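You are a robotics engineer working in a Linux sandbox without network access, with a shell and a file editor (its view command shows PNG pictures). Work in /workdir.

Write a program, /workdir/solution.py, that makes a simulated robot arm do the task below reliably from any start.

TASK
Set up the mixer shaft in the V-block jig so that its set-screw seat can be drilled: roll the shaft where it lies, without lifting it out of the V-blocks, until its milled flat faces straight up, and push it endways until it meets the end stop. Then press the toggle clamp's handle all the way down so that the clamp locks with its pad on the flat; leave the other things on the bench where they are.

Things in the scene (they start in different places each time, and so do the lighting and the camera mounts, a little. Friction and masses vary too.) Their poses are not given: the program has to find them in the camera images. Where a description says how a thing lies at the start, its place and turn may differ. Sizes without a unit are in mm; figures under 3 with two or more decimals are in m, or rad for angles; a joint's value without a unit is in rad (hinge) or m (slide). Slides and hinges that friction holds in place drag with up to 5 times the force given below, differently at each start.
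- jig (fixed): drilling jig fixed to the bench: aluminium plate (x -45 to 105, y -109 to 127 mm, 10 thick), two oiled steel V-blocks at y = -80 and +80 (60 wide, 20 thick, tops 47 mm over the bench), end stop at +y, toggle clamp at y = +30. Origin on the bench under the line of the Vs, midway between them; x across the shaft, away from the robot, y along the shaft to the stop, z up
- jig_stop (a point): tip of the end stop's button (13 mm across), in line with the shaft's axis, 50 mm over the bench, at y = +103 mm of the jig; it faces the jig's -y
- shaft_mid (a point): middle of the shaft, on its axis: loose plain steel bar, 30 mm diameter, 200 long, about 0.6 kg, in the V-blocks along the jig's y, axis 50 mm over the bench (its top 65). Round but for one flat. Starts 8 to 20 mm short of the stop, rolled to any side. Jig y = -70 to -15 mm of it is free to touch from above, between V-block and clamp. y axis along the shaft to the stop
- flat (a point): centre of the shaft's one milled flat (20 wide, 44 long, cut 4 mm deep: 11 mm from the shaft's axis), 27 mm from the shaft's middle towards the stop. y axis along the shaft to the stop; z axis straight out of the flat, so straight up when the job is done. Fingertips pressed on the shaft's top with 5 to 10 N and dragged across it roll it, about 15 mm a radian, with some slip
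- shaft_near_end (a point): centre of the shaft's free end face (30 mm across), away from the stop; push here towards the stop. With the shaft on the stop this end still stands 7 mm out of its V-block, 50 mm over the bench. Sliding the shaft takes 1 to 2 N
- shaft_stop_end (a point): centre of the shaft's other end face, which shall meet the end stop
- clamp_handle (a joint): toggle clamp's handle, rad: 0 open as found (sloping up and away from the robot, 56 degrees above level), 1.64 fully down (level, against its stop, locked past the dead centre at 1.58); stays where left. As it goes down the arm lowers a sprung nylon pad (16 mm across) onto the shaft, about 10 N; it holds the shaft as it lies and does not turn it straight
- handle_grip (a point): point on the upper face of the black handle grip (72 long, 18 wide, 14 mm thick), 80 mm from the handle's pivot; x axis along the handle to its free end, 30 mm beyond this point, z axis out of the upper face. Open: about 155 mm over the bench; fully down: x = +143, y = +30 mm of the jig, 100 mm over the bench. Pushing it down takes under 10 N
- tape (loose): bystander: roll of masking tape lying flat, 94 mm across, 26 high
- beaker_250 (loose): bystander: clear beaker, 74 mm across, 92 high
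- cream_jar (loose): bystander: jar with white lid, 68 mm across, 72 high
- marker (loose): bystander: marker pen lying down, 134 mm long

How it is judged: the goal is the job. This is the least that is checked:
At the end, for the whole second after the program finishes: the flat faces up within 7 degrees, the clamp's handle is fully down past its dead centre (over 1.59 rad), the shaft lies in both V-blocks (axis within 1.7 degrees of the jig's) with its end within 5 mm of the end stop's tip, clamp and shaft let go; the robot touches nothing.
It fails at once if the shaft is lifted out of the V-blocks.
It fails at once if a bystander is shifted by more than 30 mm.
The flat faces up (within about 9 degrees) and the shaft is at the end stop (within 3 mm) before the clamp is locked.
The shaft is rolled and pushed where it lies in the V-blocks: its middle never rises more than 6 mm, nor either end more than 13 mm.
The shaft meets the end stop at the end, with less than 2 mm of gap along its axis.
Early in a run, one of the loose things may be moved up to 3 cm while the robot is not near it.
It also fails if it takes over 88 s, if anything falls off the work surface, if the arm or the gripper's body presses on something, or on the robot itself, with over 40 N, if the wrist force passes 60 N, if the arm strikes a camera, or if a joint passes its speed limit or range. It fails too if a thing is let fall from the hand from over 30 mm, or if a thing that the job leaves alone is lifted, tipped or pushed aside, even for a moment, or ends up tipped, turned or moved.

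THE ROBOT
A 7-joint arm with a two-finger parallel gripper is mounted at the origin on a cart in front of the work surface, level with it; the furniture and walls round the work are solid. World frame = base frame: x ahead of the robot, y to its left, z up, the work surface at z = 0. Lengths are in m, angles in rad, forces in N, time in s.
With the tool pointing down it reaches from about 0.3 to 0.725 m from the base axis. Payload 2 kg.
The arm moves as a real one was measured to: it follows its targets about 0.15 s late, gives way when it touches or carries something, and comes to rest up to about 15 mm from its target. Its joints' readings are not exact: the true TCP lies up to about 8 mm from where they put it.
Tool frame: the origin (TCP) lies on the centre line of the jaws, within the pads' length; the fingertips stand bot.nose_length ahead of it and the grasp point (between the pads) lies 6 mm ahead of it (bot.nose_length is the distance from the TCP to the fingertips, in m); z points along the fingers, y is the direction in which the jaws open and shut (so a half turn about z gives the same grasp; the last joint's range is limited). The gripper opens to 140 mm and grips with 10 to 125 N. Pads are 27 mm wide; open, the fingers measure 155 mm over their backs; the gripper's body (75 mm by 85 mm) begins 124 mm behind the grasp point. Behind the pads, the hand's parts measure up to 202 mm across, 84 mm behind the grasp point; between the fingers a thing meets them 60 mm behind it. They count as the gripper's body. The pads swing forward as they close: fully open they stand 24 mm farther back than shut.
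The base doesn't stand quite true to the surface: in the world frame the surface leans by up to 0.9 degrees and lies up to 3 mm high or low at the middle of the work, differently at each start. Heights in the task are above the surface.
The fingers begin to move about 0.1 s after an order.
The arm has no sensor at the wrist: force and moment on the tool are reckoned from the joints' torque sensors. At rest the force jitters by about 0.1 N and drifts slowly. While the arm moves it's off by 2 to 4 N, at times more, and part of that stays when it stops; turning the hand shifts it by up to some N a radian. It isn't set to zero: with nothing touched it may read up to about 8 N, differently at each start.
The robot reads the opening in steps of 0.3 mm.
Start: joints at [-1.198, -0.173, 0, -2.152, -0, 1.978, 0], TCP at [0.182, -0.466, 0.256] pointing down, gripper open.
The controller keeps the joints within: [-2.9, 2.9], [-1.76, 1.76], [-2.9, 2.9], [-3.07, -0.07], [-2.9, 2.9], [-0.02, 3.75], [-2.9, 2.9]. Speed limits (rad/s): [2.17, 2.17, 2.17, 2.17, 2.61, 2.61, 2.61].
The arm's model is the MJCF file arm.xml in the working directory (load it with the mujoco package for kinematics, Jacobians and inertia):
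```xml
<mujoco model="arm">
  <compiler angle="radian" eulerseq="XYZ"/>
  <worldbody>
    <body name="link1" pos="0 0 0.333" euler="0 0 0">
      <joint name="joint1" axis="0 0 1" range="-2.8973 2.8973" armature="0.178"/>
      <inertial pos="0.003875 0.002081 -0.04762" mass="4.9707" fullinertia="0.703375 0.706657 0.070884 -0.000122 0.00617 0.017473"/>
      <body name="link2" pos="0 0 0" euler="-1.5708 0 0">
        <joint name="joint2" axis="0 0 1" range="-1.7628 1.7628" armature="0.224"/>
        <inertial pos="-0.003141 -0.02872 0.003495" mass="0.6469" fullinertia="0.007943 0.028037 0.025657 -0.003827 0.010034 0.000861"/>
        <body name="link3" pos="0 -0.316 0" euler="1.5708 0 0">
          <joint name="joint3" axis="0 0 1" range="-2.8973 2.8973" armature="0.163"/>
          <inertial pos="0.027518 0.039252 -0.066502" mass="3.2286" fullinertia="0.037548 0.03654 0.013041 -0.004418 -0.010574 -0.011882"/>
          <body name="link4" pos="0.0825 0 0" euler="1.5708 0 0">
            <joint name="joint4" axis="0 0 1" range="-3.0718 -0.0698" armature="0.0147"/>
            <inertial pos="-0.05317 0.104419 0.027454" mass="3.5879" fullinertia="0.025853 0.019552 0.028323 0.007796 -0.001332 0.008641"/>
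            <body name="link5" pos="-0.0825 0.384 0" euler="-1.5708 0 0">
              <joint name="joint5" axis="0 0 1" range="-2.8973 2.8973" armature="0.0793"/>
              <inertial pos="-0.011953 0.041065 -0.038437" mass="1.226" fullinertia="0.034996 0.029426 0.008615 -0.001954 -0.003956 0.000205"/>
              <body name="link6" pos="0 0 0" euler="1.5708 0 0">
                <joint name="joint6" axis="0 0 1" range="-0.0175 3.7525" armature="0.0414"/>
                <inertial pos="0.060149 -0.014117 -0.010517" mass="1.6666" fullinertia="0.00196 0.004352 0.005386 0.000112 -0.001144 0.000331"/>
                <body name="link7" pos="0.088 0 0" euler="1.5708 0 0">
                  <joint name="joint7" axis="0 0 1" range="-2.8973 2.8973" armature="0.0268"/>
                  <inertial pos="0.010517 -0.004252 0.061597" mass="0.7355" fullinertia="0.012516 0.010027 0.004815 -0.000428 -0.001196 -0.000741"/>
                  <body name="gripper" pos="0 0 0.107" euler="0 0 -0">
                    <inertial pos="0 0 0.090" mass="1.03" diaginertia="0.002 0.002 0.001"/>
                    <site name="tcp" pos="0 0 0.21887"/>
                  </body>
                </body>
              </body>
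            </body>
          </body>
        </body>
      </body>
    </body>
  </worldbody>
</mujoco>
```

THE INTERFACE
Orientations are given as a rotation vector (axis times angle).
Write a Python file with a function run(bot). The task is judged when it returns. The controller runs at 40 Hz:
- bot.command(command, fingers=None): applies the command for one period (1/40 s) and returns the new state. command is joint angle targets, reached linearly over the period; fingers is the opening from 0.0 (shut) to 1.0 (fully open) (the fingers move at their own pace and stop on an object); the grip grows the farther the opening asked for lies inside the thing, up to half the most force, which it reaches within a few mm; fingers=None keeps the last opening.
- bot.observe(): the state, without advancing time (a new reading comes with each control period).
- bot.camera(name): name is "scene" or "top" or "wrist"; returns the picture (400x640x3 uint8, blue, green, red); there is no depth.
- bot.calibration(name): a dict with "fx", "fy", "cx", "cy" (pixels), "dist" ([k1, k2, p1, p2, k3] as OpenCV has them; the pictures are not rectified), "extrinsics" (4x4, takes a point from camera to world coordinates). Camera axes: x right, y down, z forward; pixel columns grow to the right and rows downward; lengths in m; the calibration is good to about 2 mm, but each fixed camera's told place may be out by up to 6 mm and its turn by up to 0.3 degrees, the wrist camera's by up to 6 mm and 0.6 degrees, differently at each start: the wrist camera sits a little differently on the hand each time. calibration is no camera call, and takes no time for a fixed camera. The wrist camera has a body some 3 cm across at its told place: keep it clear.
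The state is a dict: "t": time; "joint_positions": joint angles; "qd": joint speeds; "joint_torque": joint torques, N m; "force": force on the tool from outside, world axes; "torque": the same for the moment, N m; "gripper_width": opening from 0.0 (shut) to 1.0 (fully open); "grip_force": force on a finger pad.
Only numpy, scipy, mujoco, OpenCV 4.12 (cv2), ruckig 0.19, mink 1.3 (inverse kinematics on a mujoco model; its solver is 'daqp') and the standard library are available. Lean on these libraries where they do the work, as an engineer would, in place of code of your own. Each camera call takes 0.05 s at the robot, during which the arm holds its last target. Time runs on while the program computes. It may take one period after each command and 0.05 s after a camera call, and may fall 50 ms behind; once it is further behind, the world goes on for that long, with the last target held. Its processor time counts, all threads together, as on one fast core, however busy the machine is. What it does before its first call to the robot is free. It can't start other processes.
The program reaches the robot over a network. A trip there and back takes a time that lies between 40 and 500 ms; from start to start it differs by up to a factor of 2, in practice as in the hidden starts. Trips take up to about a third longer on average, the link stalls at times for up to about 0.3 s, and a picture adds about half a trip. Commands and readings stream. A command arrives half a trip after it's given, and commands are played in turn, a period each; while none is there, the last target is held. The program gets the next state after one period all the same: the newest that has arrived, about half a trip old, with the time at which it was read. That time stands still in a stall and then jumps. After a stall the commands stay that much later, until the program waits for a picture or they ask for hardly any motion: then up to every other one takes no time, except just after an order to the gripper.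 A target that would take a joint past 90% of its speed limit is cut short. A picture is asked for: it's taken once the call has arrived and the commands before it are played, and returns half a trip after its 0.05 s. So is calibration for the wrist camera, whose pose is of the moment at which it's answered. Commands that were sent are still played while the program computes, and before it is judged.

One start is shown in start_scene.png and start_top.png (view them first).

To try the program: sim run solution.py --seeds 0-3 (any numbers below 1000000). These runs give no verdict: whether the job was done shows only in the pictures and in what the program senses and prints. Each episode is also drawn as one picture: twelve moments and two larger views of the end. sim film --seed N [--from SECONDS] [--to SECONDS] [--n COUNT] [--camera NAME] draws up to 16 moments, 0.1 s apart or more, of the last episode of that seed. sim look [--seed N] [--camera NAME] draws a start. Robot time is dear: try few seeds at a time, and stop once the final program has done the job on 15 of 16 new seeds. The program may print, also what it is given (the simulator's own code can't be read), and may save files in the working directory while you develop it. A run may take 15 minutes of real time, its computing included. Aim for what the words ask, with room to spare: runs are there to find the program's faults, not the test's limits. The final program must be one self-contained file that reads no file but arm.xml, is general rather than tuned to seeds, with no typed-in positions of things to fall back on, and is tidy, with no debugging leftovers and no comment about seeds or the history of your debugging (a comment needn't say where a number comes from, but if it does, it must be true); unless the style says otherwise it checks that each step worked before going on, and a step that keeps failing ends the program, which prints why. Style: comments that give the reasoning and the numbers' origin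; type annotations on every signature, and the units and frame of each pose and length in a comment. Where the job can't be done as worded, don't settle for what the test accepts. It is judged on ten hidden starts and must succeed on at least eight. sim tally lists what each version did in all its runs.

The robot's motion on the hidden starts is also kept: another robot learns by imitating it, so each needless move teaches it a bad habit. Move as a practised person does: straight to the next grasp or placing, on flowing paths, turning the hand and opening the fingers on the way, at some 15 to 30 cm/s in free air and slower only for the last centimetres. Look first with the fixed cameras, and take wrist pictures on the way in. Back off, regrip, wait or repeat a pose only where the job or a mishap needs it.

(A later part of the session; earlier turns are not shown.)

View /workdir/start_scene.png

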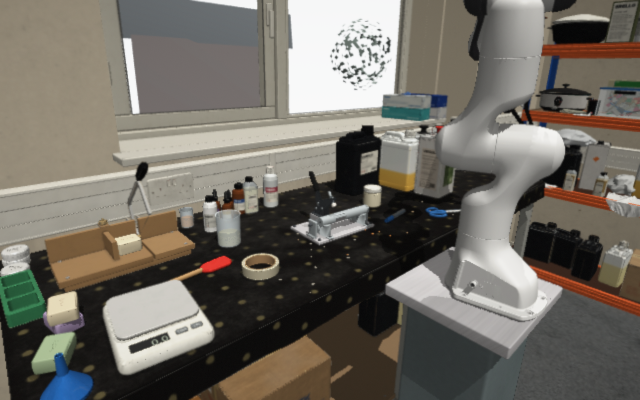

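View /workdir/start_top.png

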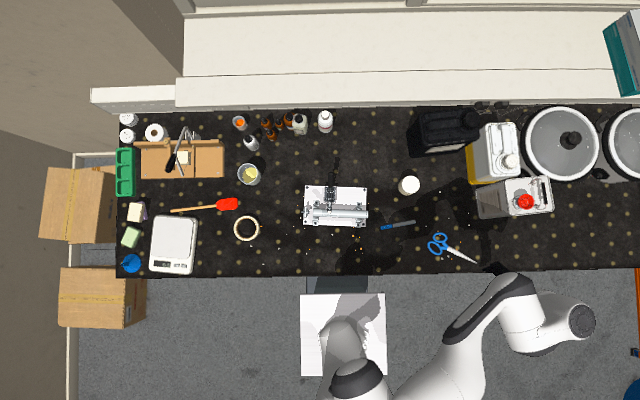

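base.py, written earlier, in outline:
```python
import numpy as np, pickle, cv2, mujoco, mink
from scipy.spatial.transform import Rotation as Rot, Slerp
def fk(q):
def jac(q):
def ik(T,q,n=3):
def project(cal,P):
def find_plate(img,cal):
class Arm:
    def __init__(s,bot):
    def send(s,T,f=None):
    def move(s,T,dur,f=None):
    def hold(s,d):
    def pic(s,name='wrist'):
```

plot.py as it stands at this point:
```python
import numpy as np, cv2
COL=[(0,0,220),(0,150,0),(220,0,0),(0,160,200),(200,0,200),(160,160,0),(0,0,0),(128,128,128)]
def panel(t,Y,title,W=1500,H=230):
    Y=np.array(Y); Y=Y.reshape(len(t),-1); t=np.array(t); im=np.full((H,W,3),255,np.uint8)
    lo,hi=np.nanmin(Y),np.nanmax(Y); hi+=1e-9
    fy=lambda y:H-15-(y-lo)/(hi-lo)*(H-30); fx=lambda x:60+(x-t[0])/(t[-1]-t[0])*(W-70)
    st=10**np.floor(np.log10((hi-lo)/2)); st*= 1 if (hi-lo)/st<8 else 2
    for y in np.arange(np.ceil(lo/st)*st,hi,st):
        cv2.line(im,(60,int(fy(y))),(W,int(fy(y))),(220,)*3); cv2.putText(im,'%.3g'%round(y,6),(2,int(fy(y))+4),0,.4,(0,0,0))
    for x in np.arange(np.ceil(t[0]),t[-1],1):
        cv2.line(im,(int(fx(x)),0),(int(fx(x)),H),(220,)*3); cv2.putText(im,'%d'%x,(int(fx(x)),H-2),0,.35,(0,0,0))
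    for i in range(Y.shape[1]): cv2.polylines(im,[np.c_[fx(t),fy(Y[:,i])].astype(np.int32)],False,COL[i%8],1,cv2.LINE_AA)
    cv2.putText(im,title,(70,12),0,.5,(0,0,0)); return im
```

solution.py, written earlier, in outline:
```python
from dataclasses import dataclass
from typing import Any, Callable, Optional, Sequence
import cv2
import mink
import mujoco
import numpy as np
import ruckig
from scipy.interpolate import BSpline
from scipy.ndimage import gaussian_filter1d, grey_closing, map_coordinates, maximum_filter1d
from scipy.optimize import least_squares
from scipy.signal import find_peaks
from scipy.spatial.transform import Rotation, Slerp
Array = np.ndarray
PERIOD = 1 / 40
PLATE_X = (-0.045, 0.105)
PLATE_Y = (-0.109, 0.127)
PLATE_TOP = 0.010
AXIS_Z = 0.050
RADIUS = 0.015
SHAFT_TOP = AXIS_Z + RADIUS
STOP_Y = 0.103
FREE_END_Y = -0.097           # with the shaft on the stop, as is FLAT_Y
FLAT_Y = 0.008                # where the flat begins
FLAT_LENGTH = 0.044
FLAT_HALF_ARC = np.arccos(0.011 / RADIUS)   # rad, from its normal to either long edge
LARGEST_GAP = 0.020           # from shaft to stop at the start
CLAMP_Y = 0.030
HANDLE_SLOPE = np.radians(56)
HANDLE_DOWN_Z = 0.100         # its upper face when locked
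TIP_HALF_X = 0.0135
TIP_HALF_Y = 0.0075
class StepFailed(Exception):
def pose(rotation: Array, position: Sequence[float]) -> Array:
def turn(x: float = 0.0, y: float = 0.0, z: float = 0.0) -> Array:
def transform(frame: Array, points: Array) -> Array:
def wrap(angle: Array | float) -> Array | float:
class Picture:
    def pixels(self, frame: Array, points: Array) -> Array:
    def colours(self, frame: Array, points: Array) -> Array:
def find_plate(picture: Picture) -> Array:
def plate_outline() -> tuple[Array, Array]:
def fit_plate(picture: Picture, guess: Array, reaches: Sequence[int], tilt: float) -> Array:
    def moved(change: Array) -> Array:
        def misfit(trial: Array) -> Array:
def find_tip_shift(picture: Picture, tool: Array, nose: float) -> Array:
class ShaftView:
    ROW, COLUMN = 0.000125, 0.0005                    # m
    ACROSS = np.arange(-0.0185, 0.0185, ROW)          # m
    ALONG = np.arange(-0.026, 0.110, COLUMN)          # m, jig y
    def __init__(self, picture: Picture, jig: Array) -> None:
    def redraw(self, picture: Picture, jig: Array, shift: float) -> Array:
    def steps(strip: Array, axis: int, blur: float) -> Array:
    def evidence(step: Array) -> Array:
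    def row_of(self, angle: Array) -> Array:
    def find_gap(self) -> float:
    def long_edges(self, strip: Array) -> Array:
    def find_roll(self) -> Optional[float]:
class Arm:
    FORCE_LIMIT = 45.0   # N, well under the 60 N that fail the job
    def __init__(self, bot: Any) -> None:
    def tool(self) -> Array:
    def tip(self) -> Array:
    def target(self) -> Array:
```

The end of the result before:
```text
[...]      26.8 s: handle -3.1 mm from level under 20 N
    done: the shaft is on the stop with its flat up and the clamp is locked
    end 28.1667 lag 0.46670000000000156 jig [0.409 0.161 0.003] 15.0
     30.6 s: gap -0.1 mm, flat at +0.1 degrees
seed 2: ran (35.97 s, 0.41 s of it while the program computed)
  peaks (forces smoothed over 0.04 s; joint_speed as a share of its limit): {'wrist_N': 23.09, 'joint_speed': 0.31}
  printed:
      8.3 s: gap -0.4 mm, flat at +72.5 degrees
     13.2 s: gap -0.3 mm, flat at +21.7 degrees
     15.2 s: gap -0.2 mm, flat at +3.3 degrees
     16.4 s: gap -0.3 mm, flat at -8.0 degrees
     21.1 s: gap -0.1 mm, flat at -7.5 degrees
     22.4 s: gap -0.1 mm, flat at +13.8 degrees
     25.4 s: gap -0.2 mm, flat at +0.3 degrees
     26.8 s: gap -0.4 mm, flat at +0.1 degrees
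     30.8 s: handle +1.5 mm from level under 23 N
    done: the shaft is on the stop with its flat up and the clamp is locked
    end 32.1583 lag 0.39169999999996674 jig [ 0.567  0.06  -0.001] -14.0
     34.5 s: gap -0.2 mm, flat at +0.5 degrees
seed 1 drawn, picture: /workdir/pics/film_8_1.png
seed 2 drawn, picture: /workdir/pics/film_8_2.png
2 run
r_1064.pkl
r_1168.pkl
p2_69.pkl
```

```bash
cd /workdir; cat > vr.py <<'E'
import sys, pickle, numpy as np, cv2
from base import fk; from plot import panel
import solution as S
pics,log=pickle.load(open(f'd/r_{sys.argv[1]}.pkl','rb')); t0,t1=map(float,sys.argv[2:4])
log=[l for l in log if t0<l[1]['t']<t1]
J=log[len(log)//2][2]; t=[s['t'] for q,s,j in log]
tp=lambda q: S.transform(np.linalg.inv(J)@fk(q),np.array([0,0,.025]))*1e3
P=np.array([tp(s['joint_positions']) for q,s,j in log]); U=np.array([tp(q) for q,s,j in log])
cv2.imwrite('z.png',cv2.vconcat([panel(t,np.c_[P[:,i],U[:,i]],'xyz'[i],H=260) for i in range(3)]+[panel(t,[s['force']@J[:3,:3] for q,s,j in log],'F')]))
E
cat > vs.py <<'E'
import sys, pickle, numpy as np, cv2
from base import fk
import solution as S
ims=[]
for nm in sys.argv[1:]:
    pics,log=pickle.load(open(f'd/r_{nm}.pkl','rb'))
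    for n,im,st,J,X,lens,k in pics[2:]:
        P=S.Picture(im,lens); jc=S.fit_plate(P,X@np.linalg.inv(fk(st['joint_positions']))@J,(28,8,3),.02); v=S.ShaftView(P,jc); r=v.find_roll()
        a=np.exp(v.strip[::2,:,0]); lo,hi=np.percentile(a[20:-20,:200],[2,99]); a=np.clip((a-lo+20)/(hi-lo+30)*255,0,255); o=np.dstack([a]*3).astype(np.uint8)
        if r is not None:
            for s in (-1,1):
                w=v.row_of(r-v.bearing+s*S.FLAT_HALF_ARC); y=int(round((w+.0185)/.00025)); cv2.line(o,(45,y),(62,y),(0,0,255))
        cv2.putText(o,f'{nm} {st["t"]:.0f}s',(170,60),0,.4,(255,0,0)); cv2.putText(o,'%s g%.1f'%(r and '%.1f'%np.degrees(r),v.gap*1e3),(170,80),0,.4,(255,0,0)); ims.append(o)
        tip=S.transform(np.linalg.inv(jc)@X,np.array([0,0,.025]))*1e3; tf=S.transform(np.linalg.inv(J)@fk(st['joint_positions']),np.array([0,0,.025]))*1e3
        print(nm,'%.1f'%st['t'],'tip',tip.round(1),(tip-tf).round(1),'gap %.1f'%(v.gap*1e3),r and round(np.degrees(r),1),*[np.round(e,2) for e in getattr(v,'each',())],'sc %.0f d %.2f'%(getattr(v,'score',0)*1e3,getattr(v,'shift',0)*1e3))
while len(ims)%6: ims.append(0*ims[0])
cv2.imwrite('z2.png',cv2.resize(cv2.vconcat([cv2.hconcat(ims[i:i+6]) for i in range(0,len(ims),6)]),None,fx=1.15,fy=1.15))
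E
python vr.py 1064 8.4 27; python vs.py 1168 1064; sim film --seed 2 --from 26.5 --to 32 --n 12 --camera scene
```

View /workdir/z.png

View /workdir/z2.png

View /workdir/pics/film_8_1.png

```text
1168 8.9 tip [ -5.5 -51.5  83.5] [-0.6 -2.3 -0.6] gap -0.2 97.7 [97.75 97.  ] [0.11 0.01] [1. 0.] sc 6 d 0.38
1168 14.1 tip [-12.4 -51.3  65.8] [ 1.1 -1.2 -0.3] gap 0.1 82.0 [82.   77.75] [0.21 0.  ] [1. 0.] sc 7 d 0.63
1168 19.5 tip [ -6.9 -51.   66.1] [ 1.  -1.1 -0.1] gap -0.1 22.8 [22.75 19.5 ] [0.06 0.24] [1. 0.] sc 24 d 0.50
1168 21.2 tip [-12.7 -51.2  65.8] [ 1.1 -1.2 -0.3] gap 0.1 -0.0 [-0.  -0.5] [0.06 0.11] [0.96 0.04] sc 38 d 0.63
1168 22.7 tip [ -6.5 -50.9  77.4] [ 0.2 -0.7 -0.5] gap 0.0 -0.4 [-0.25 -2.25] [0.06 0.06] [0.9 0.1] sc 32 d 0.50
1168 30.6 tip [ -5.6 -63.7  89.1] [-0.1  0.6 -0. ] gap -0.1 0.1 [0.   3.75] [0.06 0.03] [0.97 0.03] sc 32 d 0.38
1064 8.3 tip [ -2.3 -53.2  80.9] [ 0.3 -3.3 -1.7] gap -0.4 72.5 [72.5  67.75] [0.18 0.31] [1. 0.] sc 13 d 0.13
1064 13.2 tip [ -6.9 -50.5  68.4] [ 0.6 -0.6  0.3] gap -0.3 21.7 [21.75 23.  ] [0.08 0.09] [1. 0.] sc 24 d 0.13
1064 15.2 tip [-12.8 -50.6  68.1] [ 0.6 -0.8  0.1] gap -0.2 3.3 [3.25 6.75] [0.06 0.1 ] [0.98 0.02] sc 31 d 0.13
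1064 16.4 tip [-14.9 -50.4  68.1] [ 0.6 -0.6  0.3] gap -0.3 -8.0 [-8. -8.] [0.1  0.05] [0.81 0.19] sc 32 d 0.13
1064 21.1 tip [-14.4 -50.7  68.1] [-0.3 -0.6 -0.3] gap -0.1 -7.5 [-7.5 -7.5] [0.11 0.05] [0.79 0.21] sc 33 d 0.00
1064 22.4 tip [-10.  -50.6  68.4] [-0.1 -0.6 -0.1] gap -0.1 13.8 [13.75 17.5 ] [0.05 0.07] [1. 0.] sc 23 d 0.13
1064 25.4 tip [-13.5 -50.5  68.1] [ 0.6 -0.7  0.2] gap -0.2 0.3 [0.25 0.75] [0.07 0.13] [0.96 0.04] sc 33 d 0.13
1064 26.8 tip [ -7.6 -48.5  78.8] [-0.1 -0.   0. ] gap -0.4 0.1 [-0.    1.75] [0.07 0.12] [0.95 0.05] sc 32 d 0.13
1064 34.5 tip [ -4.7 -63.7  89.2] [-0.2  0.5 -0. ] gap -0.2 0.5 [0.25 3.  ] [0.07 0.09] [0.89 0.11] sc 32 d 0.00
picture: /workdir/pics/part_0_2.png
```

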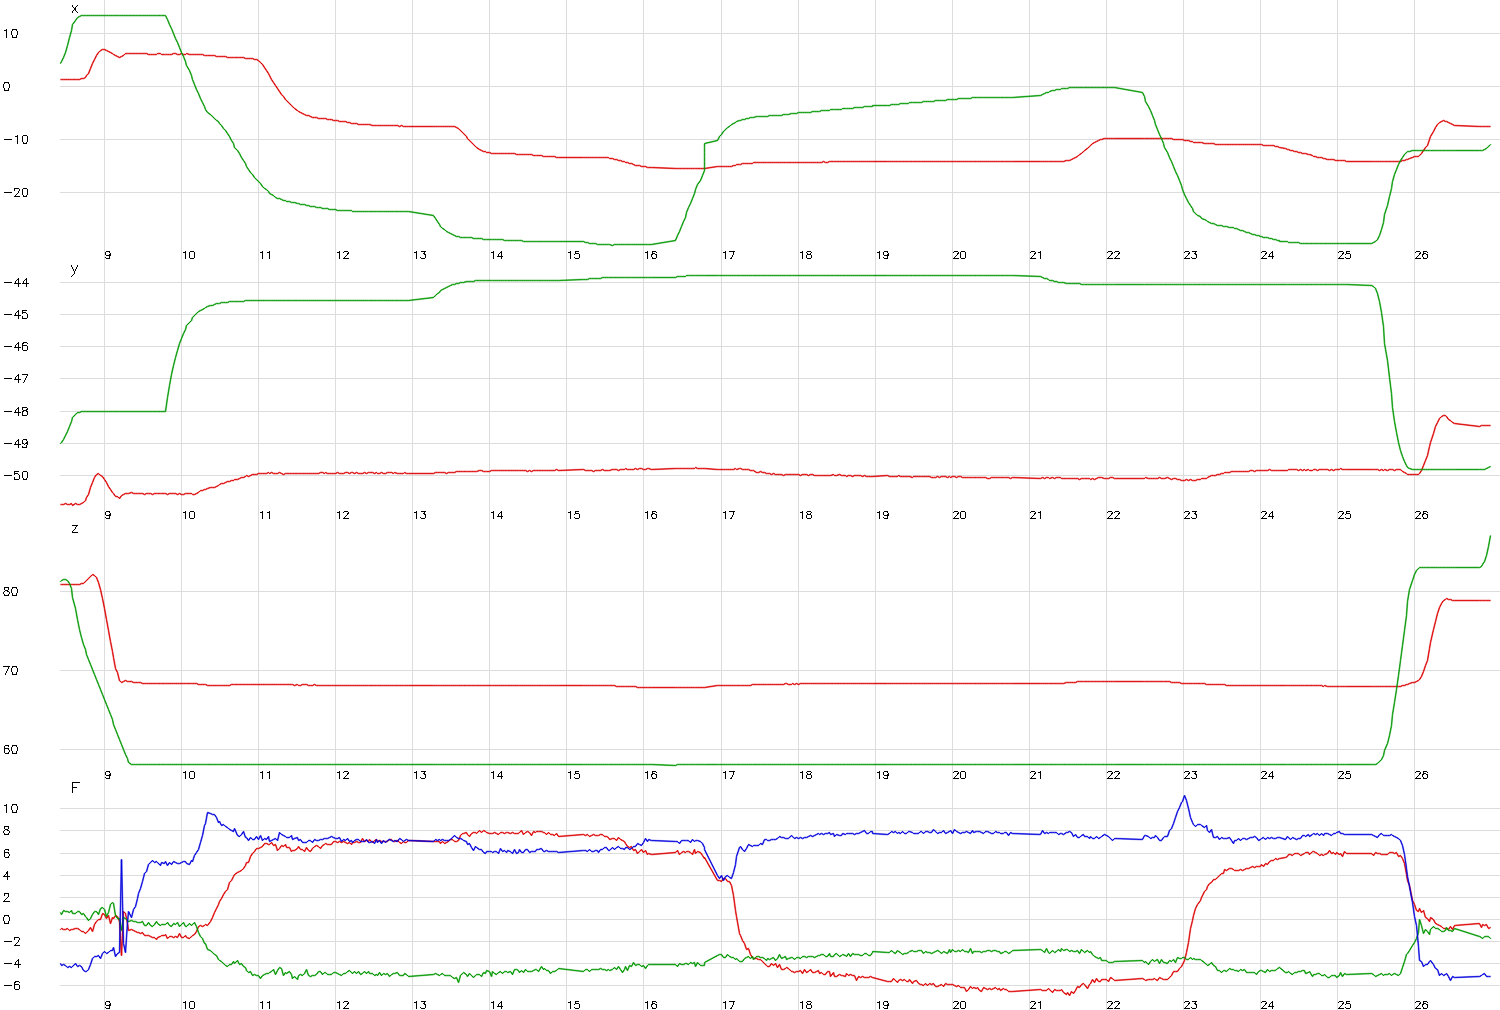

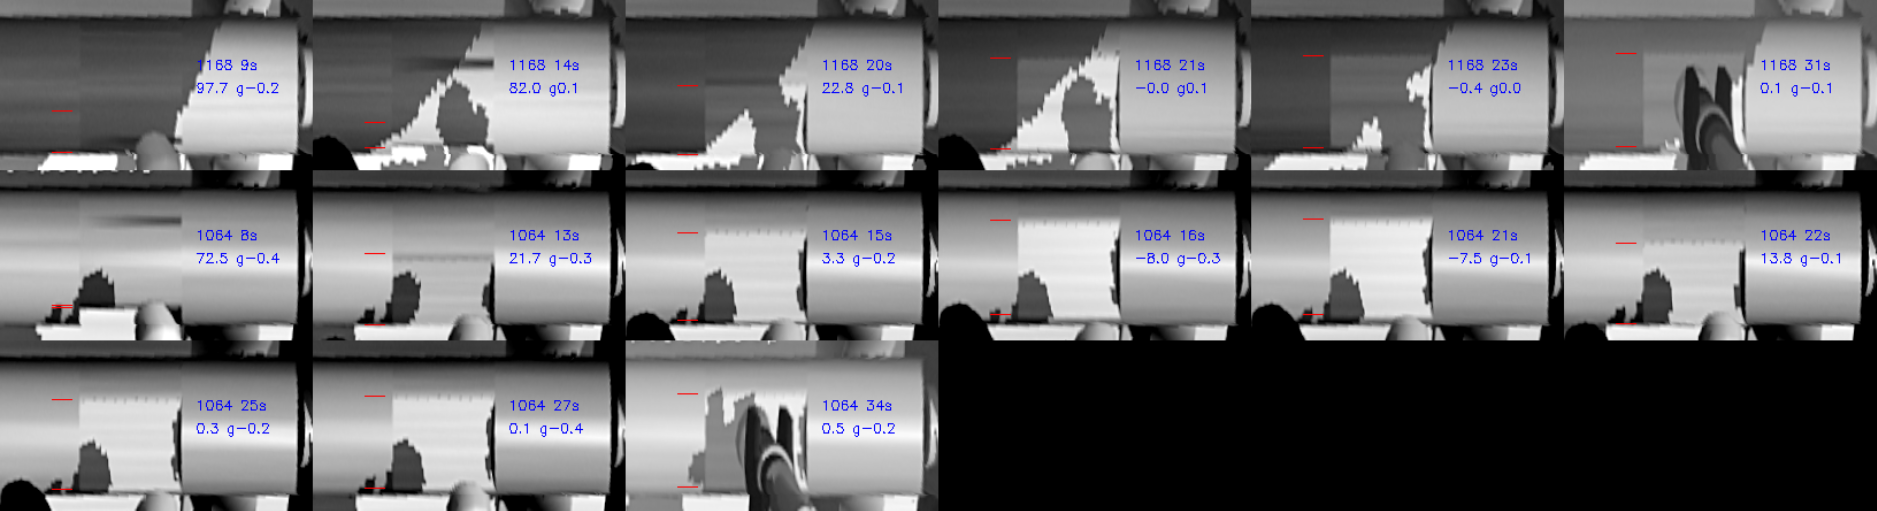

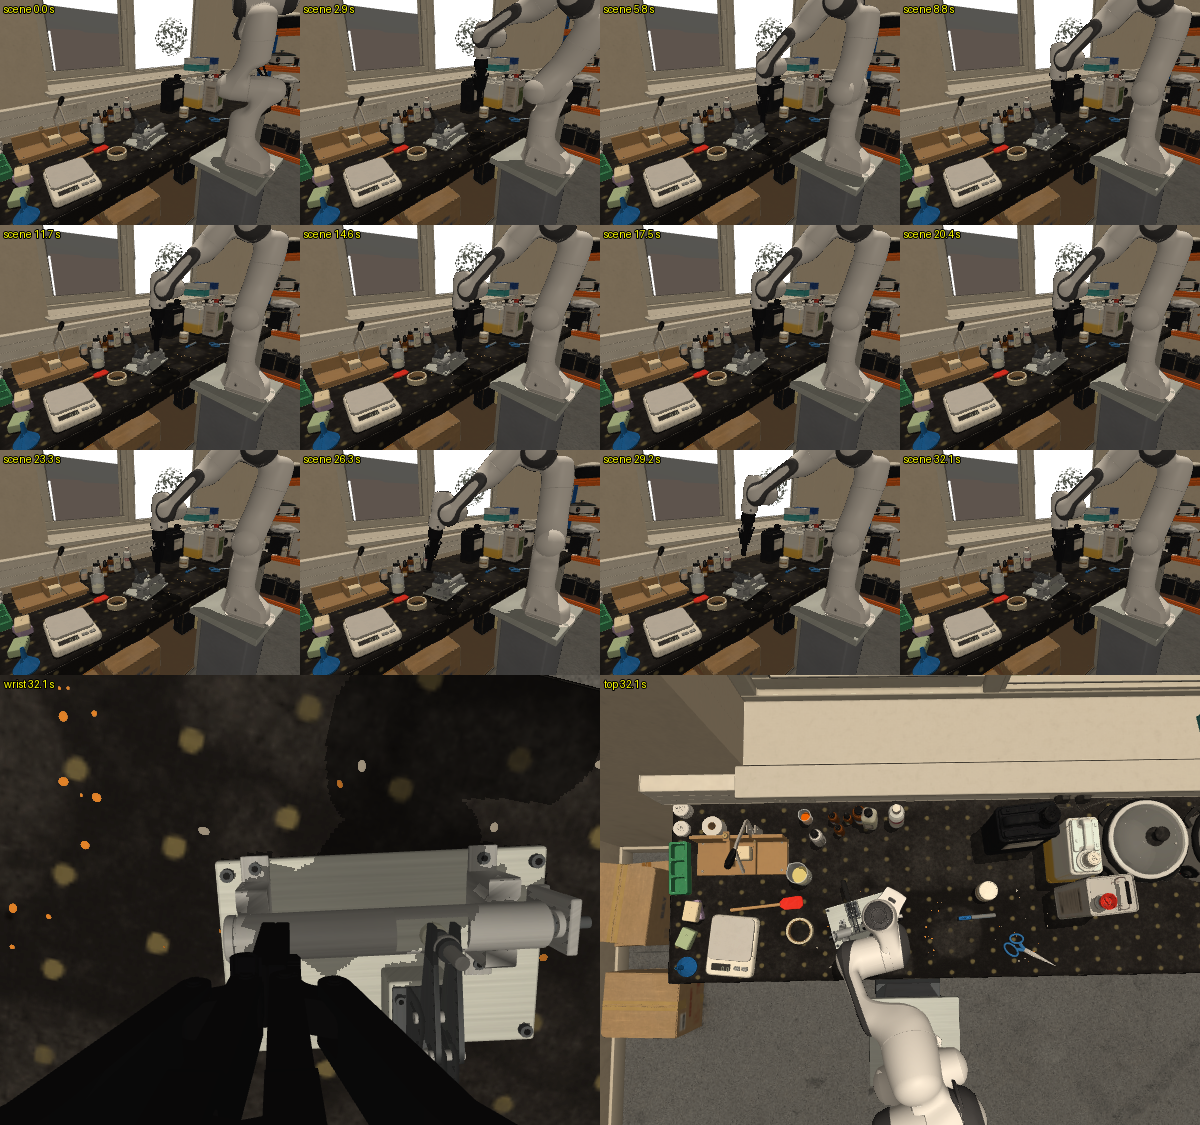

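```bash
cd /workdir; python vr.py 1064 26.8 32.2; cp z.png za.png; python vr.py 1168 3.5 28.2; python -c "
import cv2; a=cv2.imread('pics/part_0_2.png'); print(a.shape)"
```

View /workdir/za.png

View /workdir/z.png

View /workdir/pics/part_0_2.png

```text
(675, 1200, 3)
```

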